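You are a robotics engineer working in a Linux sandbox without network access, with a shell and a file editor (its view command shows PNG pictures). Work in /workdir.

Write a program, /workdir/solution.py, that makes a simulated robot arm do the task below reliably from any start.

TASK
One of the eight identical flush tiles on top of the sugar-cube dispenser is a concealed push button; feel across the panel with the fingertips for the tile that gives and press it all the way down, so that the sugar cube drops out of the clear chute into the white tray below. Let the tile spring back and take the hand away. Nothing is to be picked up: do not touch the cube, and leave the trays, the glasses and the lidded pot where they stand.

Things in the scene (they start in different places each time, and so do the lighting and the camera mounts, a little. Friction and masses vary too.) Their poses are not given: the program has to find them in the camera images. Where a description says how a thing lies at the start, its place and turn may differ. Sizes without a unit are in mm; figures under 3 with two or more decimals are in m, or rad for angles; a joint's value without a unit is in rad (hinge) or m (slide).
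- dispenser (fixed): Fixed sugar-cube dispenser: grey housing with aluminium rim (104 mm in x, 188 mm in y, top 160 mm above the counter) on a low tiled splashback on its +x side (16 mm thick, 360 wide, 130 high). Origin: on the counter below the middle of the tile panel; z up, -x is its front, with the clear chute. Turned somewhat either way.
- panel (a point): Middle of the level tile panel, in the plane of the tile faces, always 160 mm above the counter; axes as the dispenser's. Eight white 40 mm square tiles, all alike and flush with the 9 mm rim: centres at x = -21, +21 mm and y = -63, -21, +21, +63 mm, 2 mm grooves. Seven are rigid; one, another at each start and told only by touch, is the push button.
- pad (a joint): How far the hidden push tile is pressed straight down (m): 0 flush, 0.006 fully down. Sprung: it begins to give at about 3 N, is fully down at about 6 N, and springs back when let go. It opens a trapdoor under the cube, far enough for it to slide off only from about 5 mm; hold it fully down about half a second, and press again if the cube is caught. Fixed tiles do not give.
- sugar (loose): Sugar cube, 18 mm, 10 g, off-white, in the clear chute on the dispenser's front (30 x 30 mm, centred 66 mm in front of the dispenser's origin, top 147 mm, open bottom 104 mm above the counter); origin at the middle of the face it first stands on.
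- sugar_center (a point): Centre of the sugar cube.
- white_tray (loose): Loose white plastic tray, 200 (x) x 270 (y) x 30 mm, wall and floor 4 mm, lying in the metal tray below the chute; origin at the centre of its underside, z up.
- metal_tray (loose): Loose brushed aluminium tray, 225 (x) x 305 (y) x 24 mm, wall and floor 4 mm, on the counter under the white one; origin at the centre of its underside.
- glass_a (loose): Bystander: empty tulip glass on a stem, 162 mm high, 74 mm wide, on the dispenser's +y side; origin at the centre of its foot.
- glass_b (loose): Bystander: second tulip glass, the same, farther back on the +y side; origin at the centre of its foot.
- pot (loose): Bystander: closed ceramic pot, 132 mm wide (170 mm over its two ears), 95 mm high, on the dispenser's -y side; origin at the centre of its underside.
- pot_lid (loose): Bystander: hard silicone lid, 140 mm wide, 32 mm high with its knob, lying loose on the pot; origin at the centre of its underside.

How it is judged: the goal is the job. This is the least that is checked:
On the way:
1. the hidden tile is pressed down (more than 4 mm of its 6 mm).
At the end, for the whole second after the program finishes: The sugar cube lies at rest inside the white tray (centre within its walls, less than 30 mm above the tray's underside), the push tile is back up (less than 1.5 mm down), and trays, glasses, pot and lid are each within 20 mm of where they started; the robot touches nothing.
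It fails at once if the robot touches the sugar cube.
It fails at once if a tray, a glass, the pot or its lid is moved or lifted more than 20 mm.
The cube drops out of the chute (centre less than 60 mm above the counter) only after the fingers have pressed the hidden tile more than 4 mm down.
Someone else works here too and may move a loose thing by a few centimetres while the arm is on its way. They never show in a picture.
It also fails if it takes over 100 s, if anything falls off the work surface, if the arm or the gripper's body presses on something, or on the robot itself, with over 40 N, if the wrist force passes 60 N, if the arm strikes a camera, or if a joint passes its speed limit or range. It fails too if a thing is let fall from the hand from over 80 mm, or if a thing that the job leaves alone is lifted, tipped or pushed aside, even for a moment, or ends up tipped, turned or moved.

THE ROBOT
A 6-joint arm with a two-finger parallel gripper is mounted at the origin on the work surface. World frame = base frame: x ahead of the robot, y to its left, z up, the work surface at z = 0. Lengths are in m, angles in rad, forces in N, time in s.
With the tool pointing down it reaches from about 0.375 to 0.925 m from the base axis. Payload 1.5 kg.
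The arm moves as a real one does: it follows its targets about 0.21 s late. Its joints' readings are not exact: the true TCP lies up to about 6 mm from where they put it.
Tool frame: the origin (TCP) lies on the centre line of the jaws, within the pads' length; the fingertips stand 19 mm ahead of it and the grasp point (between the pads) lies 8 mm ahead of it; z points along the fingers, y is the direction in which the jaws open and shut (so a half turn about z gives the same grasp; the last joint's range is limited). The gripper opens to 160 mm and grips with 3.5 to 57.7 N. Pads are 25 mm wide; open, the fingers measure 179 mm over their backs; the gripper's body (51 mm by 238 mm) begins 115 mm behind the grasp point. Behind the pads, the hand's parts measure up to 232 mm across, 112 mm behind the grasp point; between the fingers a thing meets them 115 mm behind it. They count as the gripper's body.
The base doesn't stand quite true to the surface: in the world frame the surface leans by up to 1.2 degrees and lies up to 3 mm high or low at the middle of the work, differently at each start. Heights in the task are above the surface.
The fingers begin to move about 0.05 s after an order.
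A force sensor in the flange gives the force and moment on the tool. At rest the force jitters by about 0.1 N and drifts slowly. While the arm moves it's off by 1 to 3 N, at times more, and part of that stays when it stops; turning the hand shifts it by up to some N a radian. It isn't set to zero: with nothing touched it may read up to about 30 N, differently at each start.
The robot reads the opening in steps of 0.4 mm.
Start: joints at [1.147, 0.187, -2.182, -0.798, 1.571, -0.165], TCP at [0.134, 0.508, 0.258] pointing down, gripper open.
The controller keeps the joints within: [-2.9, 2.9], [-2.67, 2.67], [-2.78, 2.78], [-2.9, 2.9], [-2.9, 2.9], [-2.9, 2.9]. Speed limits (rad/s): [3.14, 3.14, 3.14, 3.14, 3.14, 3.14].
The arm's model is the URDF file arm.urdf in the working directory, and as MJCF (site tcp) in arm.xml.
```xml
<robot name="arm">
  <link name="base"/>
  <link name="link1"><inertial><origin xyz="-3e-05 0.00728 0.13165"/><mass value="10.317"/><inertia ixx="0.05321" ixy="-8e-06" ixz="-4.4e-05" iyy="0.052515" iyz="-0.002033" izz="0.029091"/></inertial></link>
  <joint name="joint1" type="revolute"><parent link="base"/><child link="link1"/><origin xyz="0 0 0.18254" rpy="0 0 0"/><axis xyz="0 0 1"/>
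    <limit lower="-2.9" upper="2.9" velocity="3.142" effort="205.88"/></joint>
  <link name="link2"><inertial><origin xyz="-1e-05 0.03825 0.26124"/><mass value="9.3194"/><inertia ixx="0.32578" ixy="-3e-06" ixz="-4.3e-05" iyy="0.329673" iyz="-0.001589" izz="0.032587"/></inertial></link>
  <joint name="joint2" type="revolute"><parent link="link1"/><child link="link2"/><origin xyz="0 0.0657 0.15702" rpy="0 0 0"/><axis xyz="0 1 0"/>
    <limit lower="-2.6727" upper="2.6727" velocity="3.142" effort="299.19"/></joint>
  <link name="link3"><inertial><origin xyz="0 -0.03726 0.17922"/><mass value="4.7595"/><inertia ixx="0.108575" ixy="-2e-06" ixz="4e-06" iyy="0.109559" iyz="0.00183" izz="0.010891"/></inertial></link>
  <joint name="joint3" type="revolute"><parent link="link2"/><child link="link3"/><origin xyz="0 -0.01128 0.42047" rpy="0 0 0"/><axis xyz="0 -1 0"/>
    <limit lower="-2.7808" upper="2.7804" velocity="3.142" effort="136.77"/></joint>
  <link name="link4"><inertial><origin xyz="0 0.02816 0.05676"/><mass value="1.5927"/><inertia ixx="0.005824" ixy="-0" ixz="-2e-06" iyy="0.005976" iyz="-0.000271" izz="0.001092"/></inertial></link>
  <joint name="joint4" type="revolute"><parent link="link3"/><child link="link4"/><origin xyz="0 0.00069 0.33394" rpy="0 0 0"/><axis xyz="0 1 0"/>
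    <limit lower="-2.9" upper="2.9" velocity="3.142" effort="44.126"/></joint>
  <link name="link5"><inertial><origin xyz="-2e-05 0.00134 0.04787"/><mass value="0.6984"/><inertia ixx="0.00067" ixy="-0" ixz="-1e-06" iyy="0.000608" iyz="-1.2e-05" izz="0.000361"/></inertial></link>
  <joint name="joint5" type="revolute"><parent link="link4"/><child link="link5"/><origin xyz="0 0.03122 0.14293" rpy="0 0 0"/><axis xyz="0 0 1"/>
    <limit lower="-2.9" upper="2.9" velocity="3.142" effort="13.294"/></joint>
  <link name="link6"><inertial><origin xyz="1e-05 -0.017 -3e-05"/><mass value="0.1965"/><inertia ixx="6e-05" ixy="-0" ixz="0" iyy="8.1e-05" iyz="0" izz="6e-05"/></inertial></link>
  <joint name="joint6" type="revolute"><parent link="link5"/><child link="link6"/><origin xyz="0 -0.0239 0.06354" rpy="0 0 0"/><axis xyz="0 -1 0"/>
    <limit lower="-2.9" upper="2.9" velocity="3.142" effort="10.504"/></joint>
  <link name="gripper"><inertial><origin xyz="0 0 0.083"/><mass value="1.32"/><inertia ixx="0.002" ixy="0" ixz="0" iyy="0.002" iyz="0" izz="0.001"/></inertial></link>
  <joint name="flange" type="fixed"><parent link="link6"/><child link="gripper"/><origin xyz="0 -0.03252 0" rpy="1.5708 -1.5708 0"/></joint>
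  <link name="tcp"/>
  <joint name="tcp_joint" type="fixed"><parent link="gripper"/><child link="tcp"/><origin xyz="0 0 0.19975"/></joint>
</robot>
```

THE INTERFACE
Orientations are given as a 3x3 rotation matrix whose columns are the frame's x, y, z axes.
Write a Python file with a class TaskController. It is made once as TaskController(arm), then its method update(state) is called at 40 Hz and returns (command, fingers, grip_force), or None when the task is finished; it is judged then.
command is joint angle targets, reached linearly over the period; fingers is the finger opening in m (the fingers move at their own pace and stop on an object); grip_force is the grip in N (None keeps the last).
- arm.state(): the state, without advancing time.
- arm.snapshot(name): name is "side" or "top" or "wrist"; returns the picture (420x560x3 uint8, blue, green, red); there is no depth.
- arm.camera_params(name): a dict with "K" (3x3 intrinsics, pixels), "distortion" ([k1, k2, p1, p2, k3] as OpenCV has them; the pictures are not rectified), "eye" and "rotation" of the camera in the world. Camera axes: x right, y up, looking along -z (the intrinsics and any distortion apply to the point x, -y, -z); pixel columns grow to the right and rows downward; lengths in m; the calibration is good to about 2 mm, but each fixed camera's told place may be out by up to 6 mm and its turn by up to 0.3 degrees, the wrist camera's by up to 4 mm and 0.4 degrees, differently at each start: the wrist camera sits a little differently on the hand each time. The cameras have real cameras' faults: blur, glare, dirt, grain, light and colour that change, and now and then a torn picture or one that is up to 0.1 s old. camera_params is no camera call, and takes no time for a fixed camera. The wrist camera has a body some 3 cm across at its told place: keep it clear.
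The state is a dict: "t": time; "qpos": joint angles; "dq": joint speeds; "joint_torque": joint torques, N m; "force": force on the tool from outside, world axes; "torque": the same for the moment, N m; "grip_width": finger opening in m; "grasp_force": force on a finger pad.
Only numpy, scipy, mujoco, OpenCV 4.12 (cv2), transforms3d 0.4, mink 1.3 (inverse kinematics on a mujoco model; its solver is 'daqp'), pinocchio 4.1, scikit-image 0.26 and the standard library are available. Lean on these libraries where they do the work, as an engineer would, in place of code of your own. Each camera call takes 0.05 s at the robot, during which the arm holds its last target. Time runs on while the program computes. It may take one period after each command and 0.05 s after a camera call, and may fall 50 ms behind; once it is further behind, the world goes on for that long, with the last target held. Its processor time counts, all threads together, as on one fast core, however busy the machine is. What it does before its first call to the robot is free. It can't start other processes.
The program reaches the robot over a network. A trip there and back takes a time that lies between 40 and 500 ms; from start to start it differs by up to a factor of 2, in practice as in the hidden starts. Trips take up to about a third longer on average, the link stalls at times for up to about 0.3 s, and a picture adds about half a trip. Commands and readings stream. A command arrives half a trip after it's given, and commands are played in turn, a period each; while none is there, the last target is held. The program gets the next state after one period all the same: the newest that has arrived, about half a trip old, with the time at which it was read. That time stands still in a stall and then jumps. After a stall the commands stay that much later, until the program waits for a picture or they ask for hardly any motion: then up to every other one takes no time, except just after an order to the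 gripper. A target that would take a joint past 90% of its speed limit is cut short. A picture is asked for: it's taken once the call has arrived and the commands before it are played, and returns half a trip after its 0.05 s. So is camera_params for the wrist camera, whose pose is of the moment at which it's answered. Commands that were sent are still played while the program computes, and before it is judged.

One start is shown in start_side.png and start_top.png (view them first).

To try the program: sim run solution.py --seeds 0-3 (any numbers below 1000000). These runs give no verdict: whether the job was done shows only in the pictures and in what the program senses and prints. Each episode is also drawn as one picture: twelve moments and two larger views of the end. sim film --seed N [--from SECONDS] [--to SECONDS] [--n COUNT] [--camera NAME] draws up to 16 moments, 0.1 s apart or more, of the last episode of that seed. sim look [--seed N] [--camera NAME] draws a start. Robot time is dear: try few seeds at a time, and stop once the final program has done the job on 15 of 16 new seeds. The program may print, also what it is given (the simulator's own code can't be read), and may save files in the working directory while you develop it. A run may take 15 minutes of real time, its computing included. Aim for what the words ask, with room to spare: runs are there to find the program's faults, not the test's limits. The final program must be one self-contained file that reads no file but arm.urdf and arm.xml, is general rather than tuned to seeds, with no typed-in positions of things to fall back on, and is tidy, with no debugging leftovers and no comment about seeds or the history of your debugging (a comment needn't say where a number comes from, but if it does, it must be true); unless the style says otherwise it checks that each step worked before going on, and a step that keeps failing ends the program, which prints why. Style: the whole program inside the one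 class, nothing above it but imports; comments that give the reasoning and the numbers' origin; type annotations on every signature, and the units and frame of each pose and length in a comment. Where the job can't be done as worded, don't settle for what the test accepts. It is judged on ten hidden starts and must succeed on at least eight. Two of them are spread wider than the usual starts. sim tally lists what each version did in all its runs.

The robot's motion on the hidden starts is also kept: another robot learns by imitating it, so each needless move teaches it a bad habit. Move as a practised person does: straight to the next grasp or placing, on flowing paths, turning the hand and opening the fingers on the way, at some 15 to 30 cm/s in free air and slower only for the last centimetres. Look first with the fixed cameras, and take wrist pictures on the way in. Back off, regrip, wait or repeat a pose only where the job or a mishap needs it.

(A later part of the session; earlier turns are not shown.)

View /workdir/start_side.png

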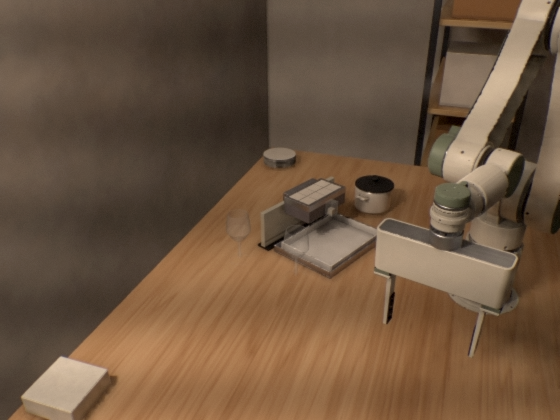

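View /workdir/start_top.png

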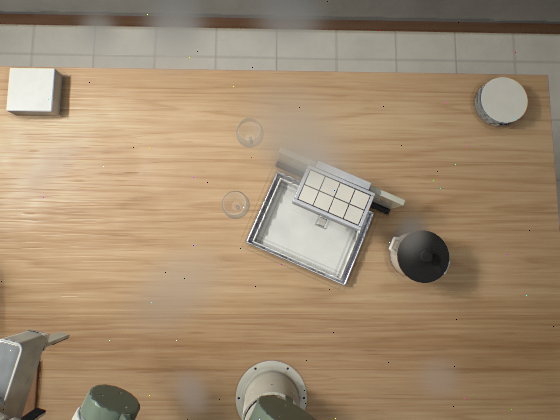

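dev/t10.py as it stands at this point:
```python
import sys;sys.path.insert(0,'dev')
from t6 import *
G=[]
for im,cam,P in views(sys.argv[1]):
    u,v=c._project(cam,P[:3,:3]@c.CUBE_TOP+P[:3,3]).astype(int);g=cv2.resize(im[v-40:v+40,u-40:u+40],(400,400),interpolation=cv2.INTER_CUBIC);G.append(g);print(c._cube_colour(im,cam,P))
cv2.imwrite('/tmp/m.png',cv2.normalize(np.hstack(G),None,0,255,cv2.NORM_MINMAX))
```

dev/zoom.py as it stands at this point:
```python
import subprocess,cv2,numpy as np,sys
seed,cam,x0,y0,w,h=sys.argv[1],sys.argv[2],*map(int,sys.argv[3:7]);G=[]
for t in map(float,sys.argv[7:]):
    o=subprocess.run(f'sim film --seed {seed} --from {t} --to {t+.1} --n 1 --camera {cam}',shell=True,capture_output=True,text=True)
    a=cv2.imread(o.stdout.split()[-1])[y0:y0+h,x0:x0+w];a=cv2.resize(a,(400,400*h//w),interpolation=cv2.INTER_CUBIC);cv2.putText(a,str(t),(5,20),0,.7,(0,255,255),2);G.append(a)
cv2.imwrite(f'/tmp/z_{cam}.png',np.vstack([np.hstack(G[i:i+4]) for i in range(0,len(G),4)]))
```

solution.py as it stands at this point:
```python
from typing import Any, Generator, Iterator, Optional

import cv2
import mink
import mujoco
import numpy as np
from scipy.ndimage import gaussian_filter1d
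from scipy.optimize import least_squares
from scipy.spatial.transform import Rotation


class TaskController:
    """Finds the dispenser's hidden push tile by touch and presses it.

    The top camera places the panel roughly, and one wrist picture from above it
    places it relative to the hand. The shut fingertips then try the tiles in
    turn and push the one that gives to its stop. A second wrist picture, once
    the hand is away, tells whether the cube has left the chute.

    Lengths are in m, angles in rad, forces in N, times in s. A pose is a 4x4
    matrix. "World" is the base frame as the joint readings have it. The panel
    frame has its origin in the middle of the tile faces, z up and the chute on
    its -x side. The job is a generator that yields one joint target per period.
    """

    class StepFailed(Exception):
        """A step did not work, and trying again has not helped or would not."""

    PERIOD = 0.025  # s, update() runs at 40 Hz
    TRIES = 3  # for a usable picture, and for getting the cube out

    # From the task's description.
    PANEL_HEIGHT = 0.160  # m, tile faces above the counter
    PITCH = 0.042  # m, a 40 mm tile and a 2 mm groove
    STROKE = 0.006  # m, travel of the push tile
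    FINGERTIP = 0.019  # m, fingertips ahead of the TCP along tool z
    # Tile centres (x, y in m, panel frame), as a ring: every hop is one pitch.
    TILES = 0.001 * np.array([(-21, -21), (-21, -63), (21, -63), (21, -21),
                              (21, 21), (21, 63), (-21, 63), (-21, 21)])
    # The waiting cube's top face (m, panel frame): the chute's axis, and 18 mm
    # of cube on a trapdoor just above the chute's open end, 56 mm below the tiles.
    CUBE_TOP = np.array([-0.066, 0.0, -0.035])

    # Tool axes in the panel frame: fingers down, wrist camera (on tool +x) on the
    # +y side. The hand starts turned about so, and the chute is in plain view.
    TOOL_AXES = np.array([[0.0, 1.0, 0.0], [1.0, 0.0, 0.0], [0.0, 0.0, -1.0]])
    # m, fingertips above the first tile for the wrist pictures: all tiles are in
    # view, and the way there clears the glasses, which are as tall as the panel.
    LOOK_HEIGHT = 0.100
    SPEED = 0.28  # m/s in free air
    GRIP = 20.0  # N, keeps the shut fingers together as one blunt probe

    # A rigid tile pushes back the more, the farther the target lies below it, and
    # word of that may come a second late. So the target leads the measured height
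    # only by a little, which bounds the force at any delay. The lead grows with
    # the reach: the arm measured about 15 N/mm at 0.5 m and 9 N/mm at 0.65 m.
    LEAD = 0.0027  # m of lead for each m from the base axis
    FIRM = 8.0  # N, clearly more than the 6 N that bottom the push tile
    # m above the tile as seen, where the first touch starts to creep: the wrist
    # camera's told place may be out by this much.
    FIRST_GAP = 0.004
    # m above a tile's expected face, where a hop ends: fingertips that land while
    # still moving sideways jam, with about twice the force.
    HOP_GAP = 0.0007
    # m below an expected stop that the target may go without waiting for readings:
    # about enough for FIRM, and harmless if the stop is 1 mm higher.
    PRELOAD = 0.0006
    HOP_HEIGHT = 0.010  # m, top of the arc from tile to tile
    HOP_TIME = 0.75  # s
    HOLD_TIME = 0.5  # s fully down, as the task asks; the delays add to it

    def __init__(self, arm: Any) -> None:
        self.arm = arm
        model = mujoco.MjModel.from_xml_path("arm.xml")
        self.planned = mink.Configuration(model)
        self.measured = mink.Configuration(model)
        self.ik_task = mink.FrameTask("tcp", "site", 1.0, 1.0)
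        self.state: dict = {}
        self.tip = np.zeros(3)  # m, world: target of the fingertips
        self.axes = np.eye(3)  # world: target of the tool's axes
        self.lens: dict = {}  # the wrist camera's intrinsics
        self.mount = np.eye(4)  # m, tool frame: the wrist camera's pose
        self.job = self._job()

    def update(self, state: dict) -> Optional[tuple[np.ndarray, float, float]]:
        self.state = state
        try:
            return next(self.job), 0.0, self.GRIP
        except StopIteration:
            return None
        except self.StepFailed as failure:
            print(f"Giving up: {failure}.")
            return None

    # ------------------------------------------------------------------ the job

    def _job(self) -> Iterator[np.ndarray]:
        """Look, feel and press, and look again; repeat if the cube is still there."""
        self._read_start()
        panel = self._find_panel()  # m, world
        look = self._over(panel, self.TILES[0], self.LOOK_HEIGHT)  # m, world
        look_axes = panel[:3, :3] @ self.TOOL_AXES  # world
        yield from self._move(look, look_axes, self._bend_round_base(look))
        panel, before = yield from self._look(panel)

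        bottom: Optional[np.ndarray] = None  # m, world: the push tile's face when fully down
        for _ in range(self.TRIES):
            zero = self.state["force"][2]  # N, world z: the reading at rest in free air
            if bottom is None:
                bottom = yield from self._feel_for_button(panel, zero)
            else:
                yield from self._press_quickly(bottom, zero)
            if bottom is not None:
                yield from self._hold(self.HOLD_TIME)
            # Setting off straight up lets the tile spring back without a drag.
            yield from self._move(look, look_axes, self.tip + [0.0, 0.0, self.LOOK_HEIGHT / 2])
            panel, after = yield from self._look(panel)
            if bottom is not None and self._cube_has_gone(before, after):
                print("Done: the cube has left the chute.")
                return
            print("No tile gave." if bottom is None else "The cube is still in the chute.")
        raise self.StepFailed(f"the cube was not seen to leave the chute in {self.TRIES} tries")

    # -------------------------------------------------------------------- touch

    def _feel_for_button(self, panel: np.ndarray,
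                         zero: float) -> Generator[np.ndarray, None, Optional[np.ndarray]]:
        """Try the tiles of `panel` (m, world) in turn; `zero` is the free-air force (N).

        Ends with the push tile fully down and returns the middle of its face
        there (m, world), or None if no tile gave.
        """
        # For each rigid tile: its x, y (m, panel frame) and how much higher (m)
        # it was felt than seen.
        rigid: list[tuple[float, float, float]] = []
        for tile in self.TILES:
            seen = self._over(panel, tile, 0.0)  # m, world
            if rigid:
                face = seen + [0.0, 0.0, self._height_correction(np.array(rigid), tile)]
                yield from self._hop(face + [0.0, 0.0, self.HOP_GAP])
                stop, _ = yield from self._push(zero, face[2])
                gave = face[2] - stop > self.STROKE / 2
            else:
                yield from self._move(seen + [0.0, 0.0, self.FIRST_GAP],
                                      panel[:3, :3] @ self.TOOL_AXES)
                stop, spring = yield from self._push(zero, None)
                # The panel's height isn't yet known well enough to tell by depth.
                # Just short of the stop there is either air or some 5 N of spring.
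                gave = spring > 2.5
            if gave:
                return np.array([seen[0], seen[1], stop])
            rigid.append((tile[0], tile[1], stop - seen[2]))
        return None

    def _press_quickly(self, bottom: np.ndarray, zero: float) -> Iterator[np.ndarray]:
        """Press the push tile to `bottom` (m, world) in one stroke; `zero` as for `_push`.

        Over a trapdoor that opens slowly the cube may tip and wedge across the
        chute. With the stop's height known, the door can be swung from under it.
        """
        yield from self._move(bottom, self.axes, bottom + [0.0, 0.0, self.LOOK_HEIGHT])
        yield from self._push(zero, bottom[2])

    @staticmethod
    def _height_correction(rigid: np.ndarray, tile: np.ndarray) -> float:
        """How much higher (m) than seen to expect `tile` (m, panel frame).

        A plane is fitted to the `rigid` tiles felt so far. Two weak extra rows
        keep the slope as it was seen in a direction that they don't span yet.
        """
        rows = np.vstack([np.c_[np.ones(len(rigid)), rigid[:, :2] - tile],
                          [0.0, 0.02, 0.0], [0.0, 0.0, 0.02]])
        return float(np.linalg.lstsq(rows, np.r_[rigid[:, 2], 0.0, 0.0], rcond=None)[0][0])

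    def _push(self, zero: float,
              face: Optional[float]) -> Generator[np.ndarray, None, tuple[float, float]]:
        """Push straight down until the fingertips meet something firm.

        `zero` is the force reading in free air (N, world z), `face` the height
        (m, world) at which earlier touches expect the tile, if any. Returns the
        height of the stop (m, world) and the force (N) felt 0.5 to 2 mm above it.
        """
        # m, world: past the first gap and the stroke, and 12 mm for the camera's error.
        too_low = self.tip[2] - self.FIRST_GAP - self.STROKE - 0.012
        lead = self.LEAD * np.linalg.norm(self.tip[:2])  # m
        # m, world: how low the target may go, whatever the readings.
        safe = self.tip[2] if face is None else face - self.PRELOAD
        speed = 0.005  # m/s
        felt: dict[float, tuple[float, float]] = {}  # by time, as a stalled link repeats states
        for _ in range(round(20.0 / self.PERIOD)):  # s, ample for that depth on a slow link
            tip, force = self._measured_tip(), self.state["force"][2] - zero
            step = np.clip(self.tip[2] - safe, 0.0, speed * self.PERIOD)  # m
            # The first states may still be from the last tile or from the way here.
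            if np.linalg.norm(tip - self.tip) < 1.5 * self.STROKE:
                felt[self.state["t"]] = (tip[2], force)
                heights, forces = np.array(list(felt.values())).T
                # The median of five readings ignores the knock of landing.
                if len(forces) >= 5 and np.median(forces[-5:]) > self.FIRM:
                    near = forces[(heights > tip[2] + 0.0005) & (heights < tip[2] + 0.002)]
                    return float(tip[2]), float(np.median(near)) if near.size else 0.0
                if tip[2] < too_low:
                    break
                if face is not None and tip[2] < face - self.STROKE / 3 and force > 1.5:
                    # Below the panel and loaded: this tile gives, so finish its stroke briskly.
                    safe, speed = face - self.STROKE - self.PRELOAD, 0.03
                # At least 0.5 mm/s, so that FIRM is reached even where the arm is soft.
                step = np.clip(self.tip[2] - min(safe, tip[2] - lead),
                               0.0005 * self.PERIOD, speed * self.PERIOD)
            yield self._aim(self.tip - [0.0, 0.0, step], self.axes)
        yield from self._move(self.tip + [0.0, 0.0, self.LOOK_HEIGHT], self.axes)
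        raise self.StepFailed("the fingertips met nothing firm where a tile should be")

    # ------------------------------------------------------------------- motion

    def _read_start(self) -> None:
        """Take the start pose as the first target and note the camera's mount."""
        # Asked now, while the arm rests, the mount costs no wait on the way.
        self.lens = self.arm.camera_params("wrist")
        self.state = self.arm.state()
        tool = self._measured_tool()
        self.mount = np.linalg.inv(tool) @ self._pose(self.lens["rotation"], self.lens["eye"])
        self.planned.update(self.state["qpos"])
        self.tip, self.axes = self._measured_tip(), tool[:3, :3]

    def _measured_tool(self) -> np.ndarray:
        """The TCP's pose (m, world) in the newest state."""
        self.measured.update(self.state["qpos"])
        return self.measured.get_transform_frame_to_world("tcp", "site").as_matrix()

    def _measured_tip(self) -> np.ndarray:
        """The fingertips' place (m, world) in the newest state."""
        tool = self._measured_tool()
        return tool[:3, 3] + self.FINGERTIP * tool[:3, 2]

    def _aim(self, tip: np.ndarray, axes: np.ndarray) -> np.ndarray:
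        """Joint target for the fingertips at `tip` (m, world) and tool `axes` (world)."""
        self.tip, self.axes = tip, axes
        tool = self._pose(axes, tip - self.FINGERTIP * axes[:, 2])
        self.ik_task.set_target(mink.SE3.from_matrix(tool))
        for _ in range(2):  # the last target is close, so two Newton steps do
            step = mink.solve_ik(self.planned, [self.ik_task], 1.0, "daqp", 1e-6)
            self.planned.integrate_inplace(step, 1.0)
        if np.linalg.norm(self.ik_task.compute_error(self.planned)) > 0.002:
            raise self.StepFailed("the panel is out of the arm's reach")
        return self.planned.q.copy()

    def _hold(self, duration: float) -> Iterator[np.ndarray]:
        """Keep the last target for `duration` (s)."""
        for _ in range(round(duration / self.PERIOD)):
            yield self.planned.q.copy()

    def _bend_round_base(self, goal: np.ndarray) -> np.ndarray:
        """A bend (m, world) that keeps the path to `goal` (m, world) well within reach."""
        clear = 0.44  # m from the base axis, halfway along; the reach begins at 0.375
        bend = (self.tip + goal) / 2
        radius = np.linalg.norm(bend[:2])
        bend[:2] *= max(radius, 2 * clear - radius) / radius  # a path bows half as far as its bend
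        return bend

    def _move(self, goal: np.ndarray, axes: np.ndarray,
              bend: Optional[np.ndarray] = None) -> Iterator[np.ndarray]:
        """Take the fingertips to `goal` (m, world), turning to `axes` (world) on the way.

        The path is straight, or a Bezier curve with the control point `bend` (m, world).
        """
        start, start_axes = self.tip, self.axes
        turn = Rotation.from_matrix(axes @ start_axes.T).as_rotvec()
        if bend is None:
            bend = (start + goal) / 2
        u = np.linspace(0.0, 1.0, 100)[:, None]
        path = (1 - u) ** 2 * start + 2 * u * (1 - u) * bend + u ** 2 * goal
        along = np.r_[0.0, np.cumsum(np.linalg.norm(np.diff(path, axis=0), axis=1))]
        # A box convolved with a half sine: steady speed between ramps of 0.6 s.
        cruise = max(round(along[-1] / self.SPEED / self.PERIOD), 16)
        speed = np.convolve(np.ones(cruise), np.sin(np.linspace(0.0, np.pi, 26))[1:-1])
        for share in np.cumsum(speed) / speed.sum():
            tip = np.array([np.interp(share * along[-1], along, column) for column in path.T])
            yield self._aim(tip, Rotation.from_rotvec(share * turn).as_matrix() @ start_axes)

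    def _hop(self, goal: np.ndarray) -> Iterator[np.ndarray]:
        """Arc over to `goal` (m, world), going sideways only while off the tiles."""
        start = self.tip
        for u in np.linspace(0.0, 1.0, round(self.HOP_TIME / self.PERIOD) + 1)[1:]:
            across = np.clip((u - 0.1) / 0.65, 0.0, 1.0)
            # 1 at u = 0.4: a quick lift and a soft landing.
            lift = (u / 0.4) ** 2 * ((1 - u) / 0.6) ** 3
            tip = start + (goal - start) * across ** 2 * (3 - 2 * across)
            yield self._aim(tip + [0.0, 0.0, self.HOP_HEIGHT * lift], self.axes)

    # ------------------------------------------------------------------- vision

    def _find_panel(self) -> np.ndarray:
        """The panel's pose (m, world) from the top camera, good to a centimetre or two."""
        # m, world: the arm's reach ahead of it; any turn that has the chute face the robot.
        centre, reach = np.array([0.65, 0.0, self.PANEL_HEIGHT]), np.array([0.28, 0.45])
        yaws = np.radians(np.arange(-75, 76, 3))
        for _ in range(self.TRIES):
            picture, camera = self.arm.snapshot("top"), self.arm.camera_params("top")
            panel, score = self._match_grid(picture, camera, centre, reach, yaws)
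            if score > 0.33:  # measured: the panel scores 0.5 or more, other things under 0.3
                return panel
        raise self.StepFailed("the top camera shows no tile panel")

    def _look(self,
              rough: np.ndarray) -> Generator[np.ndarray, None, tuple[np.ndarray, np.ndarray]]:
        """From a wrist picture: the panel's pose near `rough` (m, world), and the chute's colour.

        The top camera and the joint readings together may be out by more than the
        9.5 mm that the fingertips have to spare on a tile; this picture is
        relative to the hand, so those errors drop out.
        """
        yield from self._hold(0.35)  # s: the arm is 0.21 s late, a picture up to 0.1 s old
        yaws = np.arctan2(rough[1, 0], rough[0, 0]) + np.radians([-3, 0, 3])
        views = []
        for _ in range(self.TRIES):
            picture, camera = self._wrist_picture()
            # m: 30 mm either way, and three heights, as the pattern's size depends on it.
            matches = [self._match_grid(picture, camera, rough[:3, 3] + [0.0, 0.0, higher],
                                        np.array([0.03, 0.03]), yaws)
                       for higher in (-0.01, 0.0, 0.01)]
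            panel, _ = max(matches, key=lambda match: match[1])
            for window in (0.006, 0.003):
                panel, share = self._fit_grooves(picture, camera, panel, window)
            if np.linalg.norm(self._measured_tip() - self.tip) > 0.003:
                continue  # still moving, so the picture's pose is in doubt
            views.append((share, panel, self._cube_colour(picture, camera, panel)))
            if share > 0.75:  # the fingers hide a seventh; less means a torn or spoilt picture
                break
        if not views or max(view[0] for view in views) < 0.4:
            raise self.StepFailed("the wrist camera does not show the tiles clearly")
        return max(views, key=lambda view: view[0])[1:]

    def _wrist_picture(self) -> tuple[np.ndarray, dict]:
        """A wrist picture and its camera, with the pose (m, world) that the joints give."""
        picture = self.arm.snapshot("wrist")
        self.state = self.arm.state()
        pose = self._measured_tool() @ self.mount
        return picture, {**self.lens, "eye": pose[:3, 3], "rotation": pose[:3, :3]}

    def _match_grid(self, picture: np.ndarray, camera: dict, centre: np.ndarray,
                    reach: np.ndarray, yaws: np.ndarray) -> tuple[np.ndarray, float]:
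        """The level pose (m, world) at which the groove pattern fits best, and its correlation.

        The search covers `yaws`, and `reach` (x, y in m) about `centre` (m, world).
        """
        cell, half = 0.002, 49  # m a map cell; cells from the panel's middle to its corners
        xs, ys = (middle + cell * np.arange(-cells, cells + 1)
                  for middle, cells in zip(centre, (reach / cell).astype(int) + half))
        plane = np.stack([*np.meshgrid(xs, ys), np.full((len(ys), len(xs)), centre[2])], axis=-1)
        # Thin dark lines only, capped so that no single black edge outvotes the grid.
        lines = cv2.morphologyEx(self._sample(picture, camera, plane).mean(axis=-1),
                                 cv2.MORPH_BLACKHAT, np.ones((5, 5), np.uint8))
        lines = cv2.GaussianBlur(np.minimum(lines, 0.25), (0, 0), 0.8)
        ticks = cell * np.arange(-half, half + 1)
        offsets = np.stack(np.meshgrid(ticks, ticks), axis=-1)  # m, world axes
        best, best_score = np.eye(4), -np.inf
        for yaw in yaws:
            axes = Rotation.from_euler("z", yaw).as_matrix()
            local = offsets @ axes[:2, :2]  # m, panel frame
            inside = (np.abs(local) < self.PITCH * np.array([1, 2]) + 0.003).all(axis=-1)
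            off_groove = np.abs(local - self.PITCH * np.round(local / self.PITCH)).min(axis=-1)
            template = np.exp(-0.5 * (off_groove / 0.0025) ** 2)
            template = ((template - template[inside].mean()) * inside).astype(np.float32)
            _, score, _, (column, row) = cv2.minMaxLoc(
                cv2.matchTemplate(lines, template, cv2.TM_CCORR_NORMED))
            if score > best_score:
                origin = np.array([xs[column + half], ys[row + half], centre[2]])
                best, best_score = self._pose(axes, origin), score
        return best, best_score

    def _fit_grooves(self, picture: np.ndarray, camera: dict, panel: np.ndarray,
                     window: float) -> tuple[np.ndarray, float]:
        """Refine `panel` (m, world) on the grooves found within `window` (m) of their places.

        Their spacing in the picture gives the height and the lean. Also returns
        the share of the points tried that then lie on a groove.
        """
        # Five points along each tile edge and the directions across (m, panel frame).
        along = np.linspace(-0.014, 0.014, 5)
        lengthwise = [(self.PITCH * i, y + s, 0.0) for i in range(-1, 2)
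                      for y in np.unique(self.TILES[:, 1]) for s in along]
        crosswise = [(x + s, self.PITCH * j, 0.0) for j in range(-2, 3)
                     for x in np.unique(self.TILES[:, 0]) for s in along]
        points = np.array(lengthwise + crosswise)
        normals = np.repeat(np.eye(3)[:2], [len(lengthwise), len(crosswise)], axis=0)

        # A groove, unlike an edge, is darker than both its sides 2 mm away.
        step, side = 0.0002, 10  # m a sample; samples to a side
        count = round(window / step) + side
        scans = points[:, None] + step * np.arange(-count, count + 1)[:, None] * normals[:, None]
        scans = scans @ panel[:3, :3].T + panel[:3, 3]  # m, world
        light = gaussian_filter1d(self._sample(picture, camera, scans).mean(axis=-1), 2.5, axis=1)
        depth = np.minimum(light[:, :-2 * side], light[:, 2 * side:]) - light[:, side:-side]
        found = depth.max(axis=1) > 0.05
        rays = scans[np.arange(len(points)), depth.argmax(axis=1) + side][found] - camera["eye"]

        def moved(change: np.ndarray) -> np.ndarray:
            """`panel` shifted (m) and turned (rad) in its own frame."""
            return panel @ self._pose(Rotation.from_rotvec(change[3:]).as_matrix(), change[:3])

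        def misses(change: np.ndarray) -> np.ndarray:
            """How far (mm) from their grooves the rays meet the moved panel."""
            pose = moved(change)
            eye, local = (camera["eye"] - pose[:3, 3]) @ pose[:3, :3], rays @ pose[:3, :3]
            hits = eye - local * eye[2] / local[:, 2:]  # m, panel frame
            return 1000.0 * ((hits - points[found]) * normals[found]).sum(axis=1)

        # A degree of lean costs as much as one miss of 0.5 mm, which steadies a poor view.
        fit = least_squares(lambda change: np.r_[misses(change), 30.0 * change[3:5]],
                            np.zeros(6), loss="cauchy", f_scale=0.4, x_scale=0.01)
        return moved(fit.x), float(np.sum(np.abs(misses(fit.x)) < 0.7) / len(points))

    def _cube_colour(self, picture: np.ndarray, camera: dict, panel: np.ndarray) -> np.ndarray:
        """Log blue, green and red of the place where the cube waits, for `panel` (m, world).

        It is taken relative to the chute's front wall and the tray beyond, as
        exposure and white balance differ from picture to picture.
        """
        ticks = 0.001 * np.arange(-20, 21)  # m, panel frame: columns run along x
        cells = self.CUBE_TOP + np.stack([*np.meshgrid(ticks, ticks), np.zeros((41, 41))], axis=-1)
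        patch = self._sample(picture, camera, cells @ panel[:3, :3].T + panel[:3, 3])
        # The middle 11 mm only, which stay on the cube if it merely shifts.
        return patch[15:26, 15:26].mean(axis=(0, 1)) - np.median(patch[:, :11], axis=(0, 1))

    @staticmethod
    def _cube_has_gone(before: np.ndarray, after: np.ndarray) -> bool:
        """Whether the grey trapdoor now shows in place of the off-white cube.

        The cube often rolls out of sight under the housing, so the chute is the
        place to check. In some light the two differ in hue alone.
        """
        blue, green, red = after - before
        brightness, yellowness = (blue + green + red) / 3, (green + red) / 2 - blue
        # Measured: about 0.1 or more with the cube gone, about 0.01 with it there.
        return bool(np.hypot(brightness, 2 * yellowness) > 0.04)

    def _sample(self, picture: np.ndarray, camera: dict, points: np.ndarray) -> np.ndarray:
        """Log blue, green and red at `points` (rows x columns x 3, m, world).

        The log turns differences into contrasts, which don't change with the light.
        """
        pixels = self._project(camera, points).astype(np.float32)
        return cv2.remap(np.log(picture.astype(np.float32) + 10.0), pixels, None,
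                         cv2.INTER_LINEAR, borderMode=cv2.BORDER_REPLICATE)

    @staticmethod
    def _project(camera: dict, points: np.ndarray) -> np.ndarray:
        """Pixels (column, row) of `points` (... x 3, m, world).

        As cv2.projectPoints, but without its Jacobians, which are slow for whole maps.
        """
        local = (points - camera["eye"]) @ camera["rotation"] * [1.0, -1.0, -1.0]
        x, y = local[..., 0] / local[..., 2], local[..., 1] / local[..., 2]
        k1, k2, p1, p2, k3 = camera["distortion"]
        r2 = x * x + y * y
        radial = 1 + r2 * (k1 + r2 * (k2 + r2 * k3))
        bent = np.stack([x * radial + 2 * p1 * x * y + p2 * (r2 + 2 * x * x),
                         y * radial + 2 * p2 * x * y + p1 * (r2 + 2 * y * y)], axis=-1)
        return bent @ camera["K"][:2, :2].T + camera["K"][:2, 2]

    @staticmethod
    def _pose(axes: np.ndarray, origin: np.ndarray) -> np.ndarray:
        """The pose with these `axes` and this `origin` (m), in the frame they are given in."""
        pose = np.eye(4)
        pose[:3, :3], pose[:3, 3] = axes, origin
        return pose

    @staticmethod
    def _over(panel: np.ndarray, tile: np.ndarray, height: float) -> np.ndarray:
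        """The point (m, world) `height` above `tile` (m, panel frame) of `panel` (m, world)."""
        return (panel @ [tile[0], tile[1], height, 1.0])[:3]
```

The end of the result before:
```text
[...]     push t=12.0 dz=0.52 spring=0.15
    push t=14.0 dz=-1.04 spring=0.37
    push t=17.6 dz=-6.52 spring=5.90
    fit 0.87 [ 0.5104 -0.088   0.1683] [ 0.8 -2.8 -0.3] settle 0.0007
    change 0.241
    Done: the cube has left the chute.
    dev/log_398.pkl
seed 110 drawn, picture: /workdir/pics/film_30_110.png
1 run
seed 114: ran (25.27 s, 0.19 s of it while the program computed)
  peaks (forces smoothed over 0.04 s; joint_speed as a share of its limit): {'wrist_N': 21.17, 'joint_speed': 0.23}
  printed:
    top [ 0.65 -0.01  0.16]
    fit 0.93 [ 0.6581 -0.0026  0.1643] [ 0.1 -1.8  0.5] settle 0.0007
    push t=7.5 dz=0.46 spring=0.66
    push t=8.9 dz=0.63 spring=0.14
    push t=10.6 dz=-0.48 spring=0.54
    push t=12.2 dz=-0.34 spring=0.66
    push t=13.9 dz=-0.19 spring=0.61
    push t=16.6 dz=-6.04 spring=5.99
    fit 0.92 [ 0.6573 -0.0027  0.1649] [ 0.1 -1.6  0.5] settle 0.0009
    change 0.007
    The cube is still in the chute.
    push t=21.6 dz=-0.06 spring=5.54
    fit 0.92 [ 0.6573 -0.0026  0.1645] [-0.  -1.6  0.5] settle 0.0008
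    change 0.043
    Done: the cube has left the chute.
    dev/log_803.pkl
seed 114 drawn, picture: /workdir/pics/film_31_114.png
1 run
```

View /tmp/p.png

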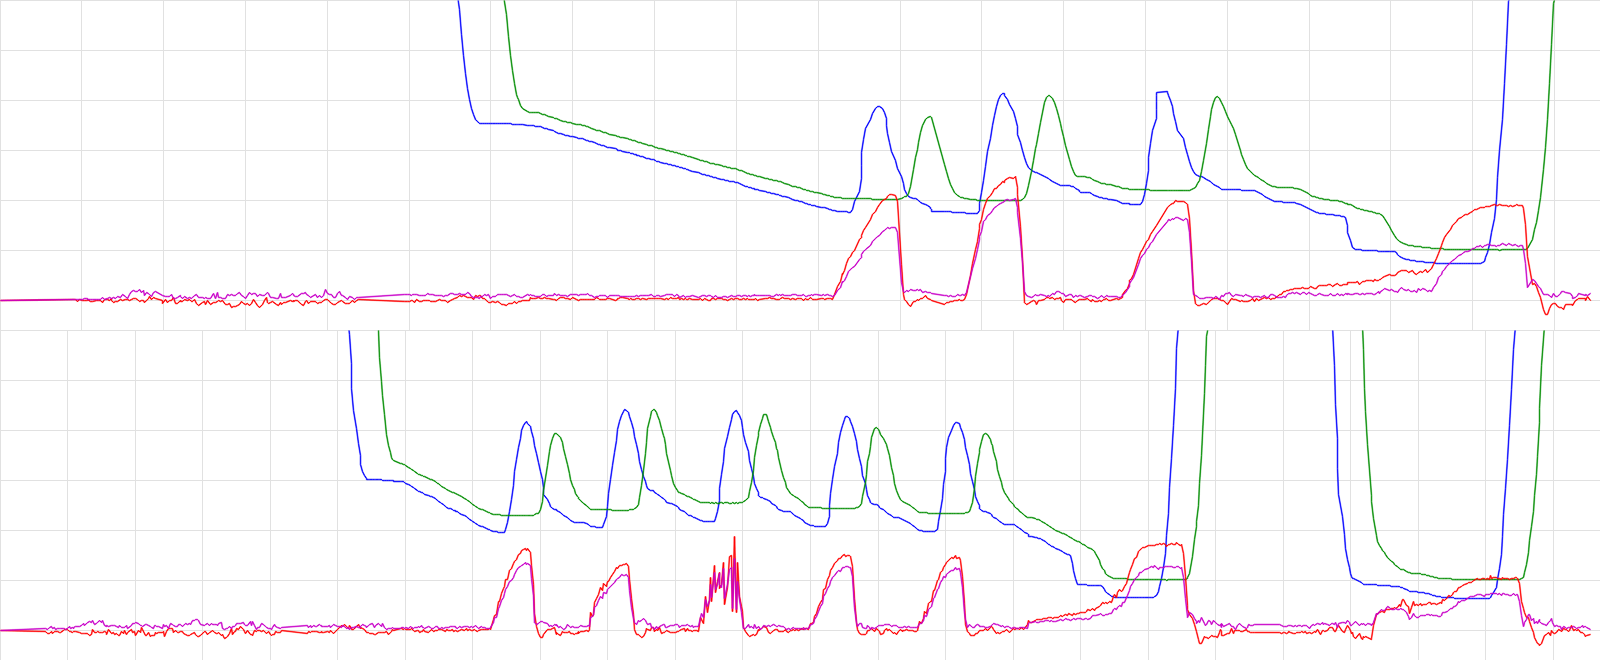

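```bash
cd /workdir; python3 dev/t10.py dev/log_803.pkl; python3 dev/zoom.py 114 side 225 195 120 105 20.2 20.4 20.5 20.6 20.7 20.9 21.5 24.9
```

View /tmp/m.png

View /tmp/z_side.png

```text
[-0.3786931  -0.37166023 -0.3591962 ]
[-0.38430166 -0.37736225 -0.36337328]
[-0.36521816 -0.37012577 -0.3742838 ]
```

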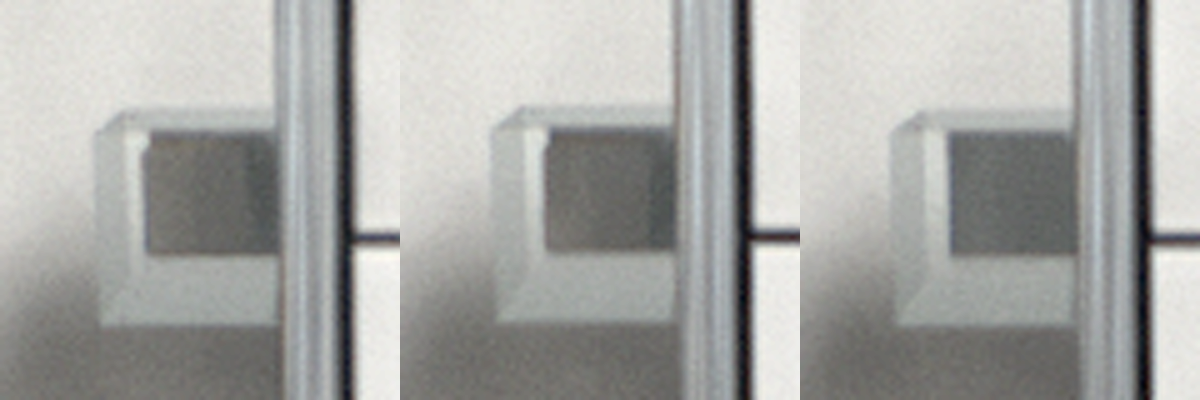

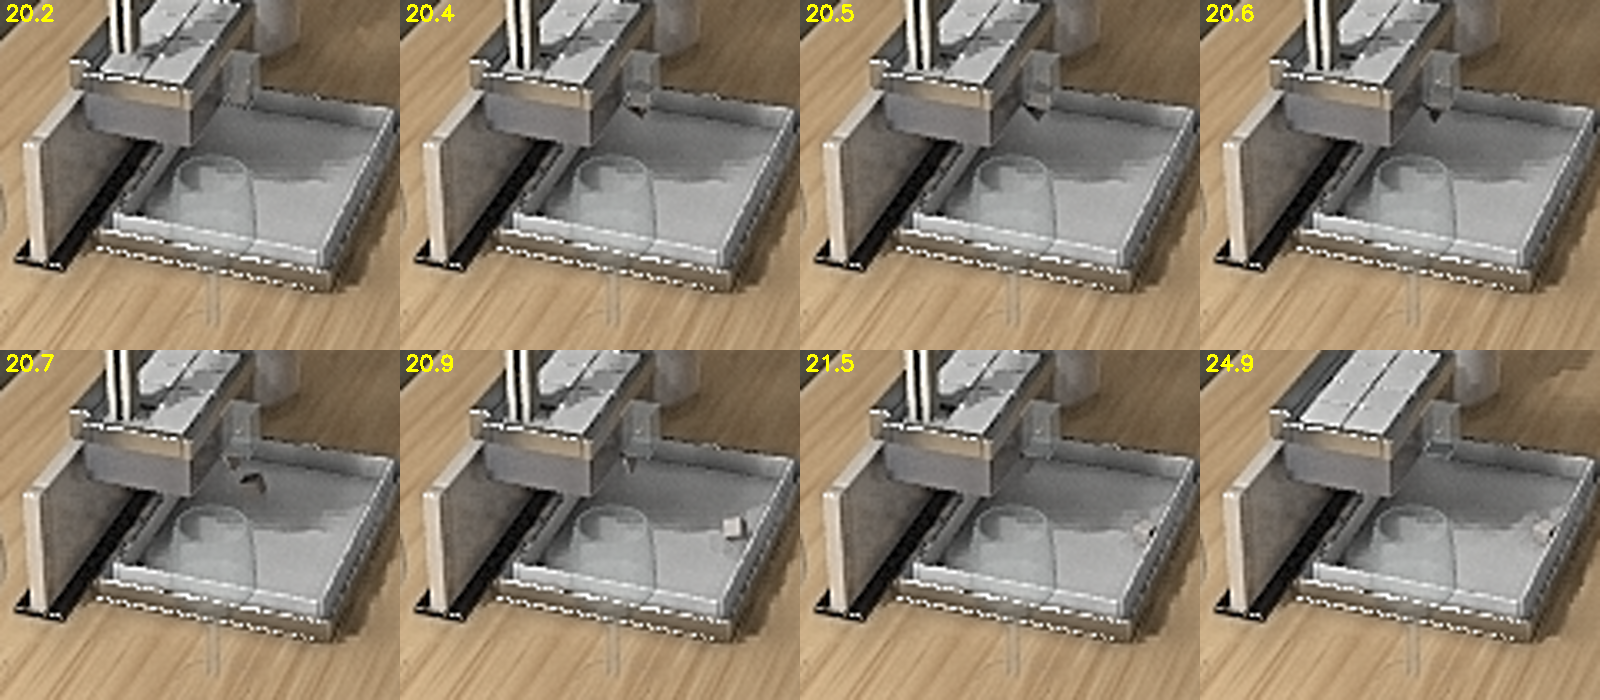

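```bash
cd /workdir; python3 - <<'E'
s=open('solution.py').read()
def rep(a,b):
    global s
    assert s.count(a)==1,a
    s=s.replace(a,b)
rep("""        # Measured: about 0.1 or more with the cube gone, about 0.01 with it there.
        return bool(np.hypot(brightness, 2 * yellowness) > 0.04)""","""        # Measured: 0.04 (in shadow) to 0.3 with the cube gone, up to about 0.01 with it there.
        return bool(np.hypot(brightness, 2 * yellowness) > 0.025)""")
rep("tip[2] < face - self.STROKE / 3 and force > 1.5:","tip[2] < face - 0.0025 and force > 1.5:")
rep("""                    # Below the panel and loaded: this tile gives, so finish its stroke briskly.
""","""                    # Loaded, and lower than any rigid tile (those lie within about 1 mm
                    # of `face`): this one gives, so finish its stroke briskly.
""")
rep("TRIES = 3 ","TRIES = 4 ")
rep("""fingertips that land while
    # still moving sideways jam, with about twice the force.""","""fingertips that land while
    # still moving sideways knock and press harder.""")
rep("""the chute's axis, and 18 mm
    # of cube on a trapdoor just above the chute's open end, 56 mm below the tiles.""","""on the chute's axis, 18 mm
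    # above a trapdoor taken to be 3 mm above the chute's end (56 mm below the tiles).""")
rep("the fingers hide a seventh; less means a torn or spoilt picture","about 0.87 in a good picture, as the fingers hide some")
open('solution.py','w').write(s)
E
awk 'length>100' solution.py; sed -n 1,330p solution.py
```

```text
from typing import Any, Generator, Iterator, Optional

import cv2
import mink
import mujoco
import numpy as np
from scipy.ndimage import gaussian_filter1d
from scipy.optimize import least_squares
from scipy.spatial.transform import Rotation


class TaskController:
    """Finds the dispenser's hidden push tile by touch and presses it.

    The top camera places the panel roughly, and one wrist picture from above it
    places it relative to the hand. The shut fingertips then try the tiles in
    turn and push the one that gives to its stop. A second wrist picture, once
    the hand is away, tells whether the cube has left the chute.

    Lengths are in m, angles in rad, forces in N, times in s. A pose is a 4x4
    matrix. "World" is the base frame as the joint readings have it. The panel
    frame has its origin in the middle of the tile faces, z up and the chute on
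    its -x side. The job is a generator that yields one joint target per period.
    """

    class StepFailed(Exception):
        """A step did not work, and trying again has not helped or would not."""

    PERIOD = 0.025  # s, update() runs at 40 Hz
    TRIES = 4  # for a usable picture, and for getting the cube out

    # From the task's description.
    PANEL_HEIGHT = 0.160  # m, tile faces above the counter
    PITCH = 0.042  # m, a 40 mm tile and a 2 mm groove
    STROKE = 0.006  # m, travel of the push tile
    FINGERTIP = 0.019  # m, fingertips ahead of the TCP along tool z
    # Tile centres (x, y in m, panel frame), as a ring: every hop is one pitch.
    TILES = 0.001 * np.array([(-21, -21), (-21, -63), (21, -63), (21, -21),
                              (21, 21), (21, 63), (-21, 63), (-21, 21)])
    # The waiting cube's top face (m, panel frame): on the chute's axis, 18 mm
    # above a trapdoor taken to be 3 mm above the chute's end (56 mm below the tiles).
    CUBE_TOP = np.array([-0.066, 0.0, -0.035])

    # Tool axes in the panel frame: fingers down, wrist camera (on tool +x) on the
    # +y side. The hand starts turned about so, and the chute is in plain view.
    TOOL_AXES = np.array([[0.0, 1.0, 0.0], [1.0, 0.0, 0.0], [0.0, 0.0, -1.0]])
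    # m, fingertips above the first tile for the wrist pictures: all tiles are in
    # view, and the way there clears the glasses, which are as tall as the panel.
    LOOK_HEIGHT = 0.100
    SPEED = 0.28  # m/s in free air
    GRIP = 20.0  # N, keeps the shut fingers together as one blunt probe

    # A rigid tile pushes back the more, the farther the target lies below it, and
    # word of that may come a second late. So the target leads the measured height
    # only by a little, which bounds the force at any delay. The lead grows with
    # the reach: the arm measured about 15 N/mm at 0.5 m and 9 N/mm at 0.65 m.
    LEAD = 0.0027  # m of lead for each m from the base axis
    FIRM = 8.0  # N, clearly more than the 6 N that bottom the push tile
    # m above the tile as seen, where the first touch starts to creep: the wrist
    # camera's told place may be out by this much.
    FIRST_GAP = 0.004
    # m above a tile's expected face, where a hop ends: fingertips that land while
    # still moving sideways knock and press harder.
    HOP_GAP = 0.0007
    # m below an expected stop that the target may go without waiting for readings:
    # about enough for FIRM, and harmless if the stop is 1 mm higher.
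    PRELOAD = 0.0006
    HOP_HEIGHT = 0.010  # m, top of the arc from tile to tile
    HOP_TIME = 0.75  # s
    HOLD_TIME = 0.5  # s fully down, as the task asks; the delays add to it

    def __init__(self, arm: Any) -> None:
        self.arm = arm
        model = mujoco.MjModel.from_xml_path("arm.xml")
        self.planned = mink.Configuration(model)
        self.measured = mink.Configuration(model)
        self.ik_task = mink.FrameTask("tcp", "site", 1.0, 1.0)
        self.state: dict = {}
        self.tip = np.zeros(3)  # m, world: target of the fingertips
        self.axes = np.eye(3)  # world: target of the tool's axes
        self.lens: dict = {}  # the wrist camera's intrinsics
        self.mount = np.eye(4)  # m, tool frame: the wrist camera's pose
        self.job = self._job()

    def update(self, state: dict) -> Optional[tuple[np.ndarray, float, float]]:
        self.state = state
        try:
            return next(self.job), 0.0, self.GRIP
        except StopIteration:
            return None
        except self.StepFailed as failure:
            print(f"Giving up: {failure}.")
            return None

    # ------------------------------------------------------------------ the job

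    def _job(self) -> Iterator[np.ndarray]:
        """Look, feel and press, and look again; repeat if the cube is still there."""
        self._read_start()
        panel = self._find_panel()  # m, world
        look = self._over(panel, self.TILES[0], self.LOOK_HEIGHT)  # m, world
        look_axes = panel[:3, :3] @ self.TOOL_AXES  # world
        yield from self._move(look, look_axes, self._bend_round_base(look))
        panel, before = yield from self._look(panel)

        bottom: Optional[np.ndarray] = None  # m, world: the push tile's face when fully down
        for _ in range(self.TRIES):
            zero = self.state["force"][2]  # N, world z: the reading at rest in free air
            if bottom is None:
                bottom = yield from self._feel_for_button(panel, zero)
            else:
                yield from self._press_quickly(bottom, zero)
            if bottom is not None:
                yield from self._hold(self.HOLD_TIME)
            # Setting off straight up lets the tile spring back without a drag.
            yield from self._move(look, look_axes, self.tip + [0.0, 0.0, self.LOOK_HEIGHT / 2])
            panel, after = yield from self._look(panel)
            if bottom is not None and self._cube_has_gone(before, after):
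                print("Done: the cube has left the chute.")
                return
            print("No tile gave." if bottom is None else "The cube is still in the chute.")
        raise self.StepFailed(f"the cube was not seen to leave the chute in {self.TRIES} tries")

    # -------------------------------------------------------------------- touch

    def _feel_for_button(self, panel: np.ndarray,
                         zero: float) -> Generator[np.ndarray, None, Optional[np.ndarray]]:
        """Try the tiles of `panel` (m, world) in turn; `zero` is the free-air force (N).

        Ends with the push tile fully down and returns the middle of its face
        there (m, world), or None if no tile gave.
        """
        # For each rigid tile: its x, y (m, panel frame) and how much higher (m)
        # it was felt than seen.
        rigid: list[tuple[float, float, float]] = []
        for tile in self.TILES:
            seen = self._over(panel, tile, 0.0)  # m, world
            if rigid:
                face = seen + [0.0, 0.0, self._height_correction(np.array(rigid), tile)]
                yield from self._hop(face + [0.0, 0.0, self.HOP_GAP])
                stop, _ = yield from self._push(zero, face[2])
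                gave = face[2] - stop > self.STROKE / 2
            else:
                yield from self._move(seen + [0.0, 0.0, self.FIRST_GAP],
                                      panel[:3, :3] @ self.TOOL_AXES)
                stop, spring = yield from self._push(zero, None)
                # The panel's height isn't yet known well enough to tell by depth.
                # Just short of the stop there is either air or some 5 N of spring.
                gave = spring > 2.5
            if gave:
                return np.array([seen[0], seen[1], stop])
            rigid.append((tile[0], tile[1], stop - seen[2]))
        return None

    def _press_quickly(self, bottom: np.ndarray, zero: float) -> Iterator[np.ndarray]:
        """Press the push tile to `bottom` (m, world) in one stroke; `zero` as for `_push`.

        Over a trapdoor that opens slowly the cube may tip and wedge across the
        chute. With the stop's height known, the door can be swung from under it.
        """
        yield from self._move(bottom, self.axes, bottom + [0.0, 0.0, self.LOOK_HEIGHT])
        yield from self._push(zero, bottom[2])

    @staticmethod
    def _height_correction(rigid: np.ndarray, tile: np.ndarray) -> float:
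        """How much higher (m) than seen to expect `tile` (m, panel frame).

        A plane is fitted to the `rigid` tiles felt so far. Two weak extra rows
        keep the slope as it was seen in a direction that they don't span yet.
        """
        rows = np.vstack([np.c_[np.ones(len(rigid)), rigid[:, :2] - tile],
                          [0.0, 0.02, 0.0], [0.0, 0.0, 0.02]])
        return float(np.linalg.lstsq(rows, np.r_[rigid[:, 2], 0.0, 0.0], rcond=None)[0][0])

    def _push(self, zero: float,
              face: Optional[float]) -> Generator[np.ndarray, None, tuple[float, float]]:
        """Push straight down until the fingertips meet something firm.

        `zero` is the force reading in free air (N, world z), `face` the height
        (m, world) at which earlier touches expect the tile, if any. Returns the
        height of the stop (m, world) and the force (N) felt 0.5 to 2 mm above it.
        """
        # m, world: past the first gap and the stroke, and 12 mm for the camera's error.
        too_low = self.tip[2] - self.FIRST_GAP - self.STROKE - 0.012
        lead = self.LEAD * np.linalg.norm(self.tip[:2])  # m
        # m, world: how low the target may go, whatever the readings.
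        safe = self.tip[2] if face is None else face - self.PRELOAD
        speed = 0.005  # m/s
        felt: dict[float, tuple[float, float]] = {}  # by time, as a stalled link repeats states
        for _ in range(round(20.0 / self.PERIOD)):  # s, ample for that depth on a slow link
            tip, force = self._measured_tip(), self.state["force"][2] - zero
            step = np.clip(self.tip[2] - safe, 0.0, speed * self.PERIOD)  # m
            # The first states may still be from the last tile or from the way here.
            if np.linalg.norm(tip - self.tip) < 1.5 * self.STROKE:
                felt[self.state["t"]] = (tip[2], force)
                heights, forces = np.array(list(felt.values())).T
                # The median of five readings ignores the knock of landing.
                if len(forces) >= 5 and np.median(forces[-5:]) > self.FIRM:
                    near = forces[(heights > tip[2] + 0.0005) & (heights < tip[2] + 0.002)]
                    return float(tip[2]), float(np.median(near)) if near.size else 0.0
                if tip[2] < too_low:
                    break
                if face is not None and tip[2] < face - 0.0025 and force > 1.5:
                    # Loaded, and lower than any rigid tile (those lie within about 1 mm
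                    # of `face`): this one gives, so finish its stroke briskly.
                    safe, speed = face - self.STROKE - self.PRELOAD, 0.03
                # At least 0.5 mm/s, so that FIRM is reached even where the arm is soft.
                step = np.clip(self.tip[2] - min(safe, tip[2] - lead),
                               0.0005 * self.PERIOD, speed * self.PERIOD)
            yield self._aim(self.tip - [0.0, 0.0, step], self.axes)
        yield from self._move(self.tip + [0.0, 0.0, self.LOOK_HEIGHT], self.axes)
        raise self.StepFailed("the fingertips met nothing firm where a tile should be")

    # ------------------------------------------------------------------- motion

    def _read_start(self) -> None:
        """Take the start pose as the first target and note the camera's mount."""
        # Asked now, while the arm rests, the mount costs no wait on the way.
        self.lens = self.arm.camera_params("wrist")
        self.state = self.arm.state()
        tool = self._measured_tool()
        self.mount = np.linalg.inv(tool) @ self._pose(self.lens["rotation"], self.lens["eye"])
        self.planned.update(self.state["qpos"])
        self.tip, self.axes = self._measured_tip(), tool[:3, :3]

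    def _measured_tool(self) -> np.ndarray:
        """The TCP's pose (m, world) in the newest state."""
        self.measured.update(self.state["qpos"])
        return self.measured.get_transform_frame_to_world("tcp", "site").as_matrix()

    def _measured_tip(self) -> np.ndarray:
        """The fingertips' place (m, world) in the newest state."""
        tool = self._measured_tool()
        return tool[:3, 3] + self.FINGERTIP * tool[:3, 2]

    def _aim(self, tip: np.ndarray, axes: np.ndarray) -> np.ndarray:
        """Joint target for the fingertips at `tip` (m, world) and tool `axes` (world)."""
        self.tip, self.axes = tip, axes
        tool = self._pose(axes, tip - self.FINGERTIP * axes[:, 2])
        self.ik_task.set_target(mink.SE3.from_matrix(tool))
        for _ in range(2):  # the last target is close, so two Newton steps do
            step = mink.solve_ik(self.planned, [self.ik_task], 1.0, "daqp", 1e-6)
            self.planned.integrate_inplace(step, 1.0)
        if np.linalg.norm(self.ik_task.compute_error(self.planned)) > 0.002:
            raise self.StepFailed("the panel is out of the arm's reach")
        return self.planned.q.copy()

    def _hold(self, duration: float) -> Iterator[np.ndarray]:
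        """Keep the last target for `duration` (s)."""
        for _ in range(round(duration / self.PERIOD)):
            yield self.planned.q.copy()

    def _bend_round_base(self, goal: np.ndarray) -> np.ndarray:
        """A bend (m, world) that keeps the path to `goal` (m, world) well within reach."""
        clear = 0.44  # m from the base axis, halfway along; the reach begins at 0.375
        bend = (self.tip + goal) / 2
        radius = np.linalg.norm(bend[:2])
        bend[:2] *= max(radius, 2 * clear - radius) / radius  # a path bows half as far as its bend
        return bend

    def _move(self, goal: np.ndarray, axes: np.ndarray,
              bend: Optional[np.ndarray] = None) -> Iterator[np.ndarray]:
        """Take the fingertips to `goal` (m, world), turning to `axes` (world) on the way.

        The path is straight, or a Bezier curve with the control point `bend` (m, world).
        """
        start, start_axes = self.tip, self.axes
        turn = Rotation.from_matrix(axes @ start_axes.T).as_rotvec()
        if bend is None:
            bend = (start + goal) / 2
        u = np.linspace(0.0, 1.0, 100)[:, None]
        path = (1 - u) ** 2 * start + 2 * u * (1 - u) * bend + u ** 2 * goal
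        along = np.r_[0.0, np.cumsum(np.linalg.norm(np.diff(path, axis=0), axis=1))]
        # A box convolved with a half sine: steady speed between ramps of 0.6 s.
        cruise = max(round(along[-1] / self.SPEED / self.PERIOD), 16)
        speed = np.convolve(np.ones(cruise), np.sin(np.linspace(0.0, np.pi, 26))[1:-1])
        for share in np.cumsum(speed) / speed.sum():
            tip = np.array([np.interp(share * along[-1], along, column) for column in path.T])
            yield self._aim(tip, Rotation.from_rotvec(share * turn).as_matrix() @ start_axes)

    def _hop(self, goal: np.ndarray) -> Iterator[np.ndarray]:
        """Arc over to `goal` (m, world), going sideways only while off the tiles."""
        start = self.tip
        for u in np.linspace(0.0, 1.0, round(self.HOP_TIME / self.PERIOD) + 1)[1:]:
            across = np.clip((u - 0.1) / 0.65, 0.0, 1.0)
            # 1 at u = 0.4: a quick lift and a soft landing.
            lift = (u / 0.4) ** 2 * ((1 - u) / 0.6) ** 3
            tip = start + (goal - start) * across ** 2 * (3 - 2 * across)
            yield self._aim(tip + [0.0, 0.0, self.HOP_HEIGHT * lift], self.axes)

    # ------------------------------------------------------------------- vision

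    def _find_panel(self) -> np.ndarray:
        """The panel's pose (m, world) from the top camera, good to a centimetre or two."""
        # m, world: the arm's reach ahead of it; any turn that has the chute face the robot.
        centre, reach = np.array([0.65, 0.0, self.PANEL_HEIGHT]), np.array([0.28, 0.45])
        yaws = np.radians(np.arange(-75, 76, 3))
        for _ in range(self.TRIES):
            picture, camera = self.arm.snapshot("top"), self.arm.camera_params("top")
            panel, score = self._match_grid(picture, camera, centre, reach, yaws)
            if score > 0.33:  # measured: the panel scores 0.5 or more, other things under 0.3
                return panel
        raise self.StepFailed("the top camera shows no tile panel")

    def _look(self,
              rough: np.ndarray) -> Generator[np.ndarray, None, tuple[np.ndarray, np.ndarray]]:
        """From a wrist picture: the panel's pose near `rough` (m, world), and the chute's colour.

        The top camera and the joint readings together may be out by more than the
        9.5 mm that the fingertips have to spare on a tile; this picture is
        relative to the hand, so those errors drop out.
        """
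        yield from self._hold(0.35)  # s: the arm is 0.21 s late, a picture up to 0.1 s old
        yaws = np.arctan2(rough[1, 0], rough[0, 0]) + np.radians([-3, 0, 3])
        views = []
        for _ in range(self.TRIES):
            picture, camera = self._wrist_picture()
            # m: 30 mm either way, and three heights, as the pattern's size depends on it.
            matches = [self._match_grid(picture, camera, rough[:3, 3] + [0.0, 0.0, higher],
                                        np.array([0.03, 0.03]), yaws)
                       for higher in (-0.01, 0.0, 0.01)]
            panel, _ = max(matches, key=lambda match: match[1])
            for window in (0.006, 0.003):
                panel, share = self._fit_grooves(picture, camera, panel, window)
            if np.linalg.norm(self._measured_tip() - self.tip) > 0.003:
                continue  # still moving, so the picture's pose is in doubt
            views.append((share, panel, self._cube_colour(picture, camera, panel)))
            if share > 0.75:  # about 0.87 in a good picture, as the fingers hide some
                break
        if not views or max(view[0] for view in views) < 0.4:
```

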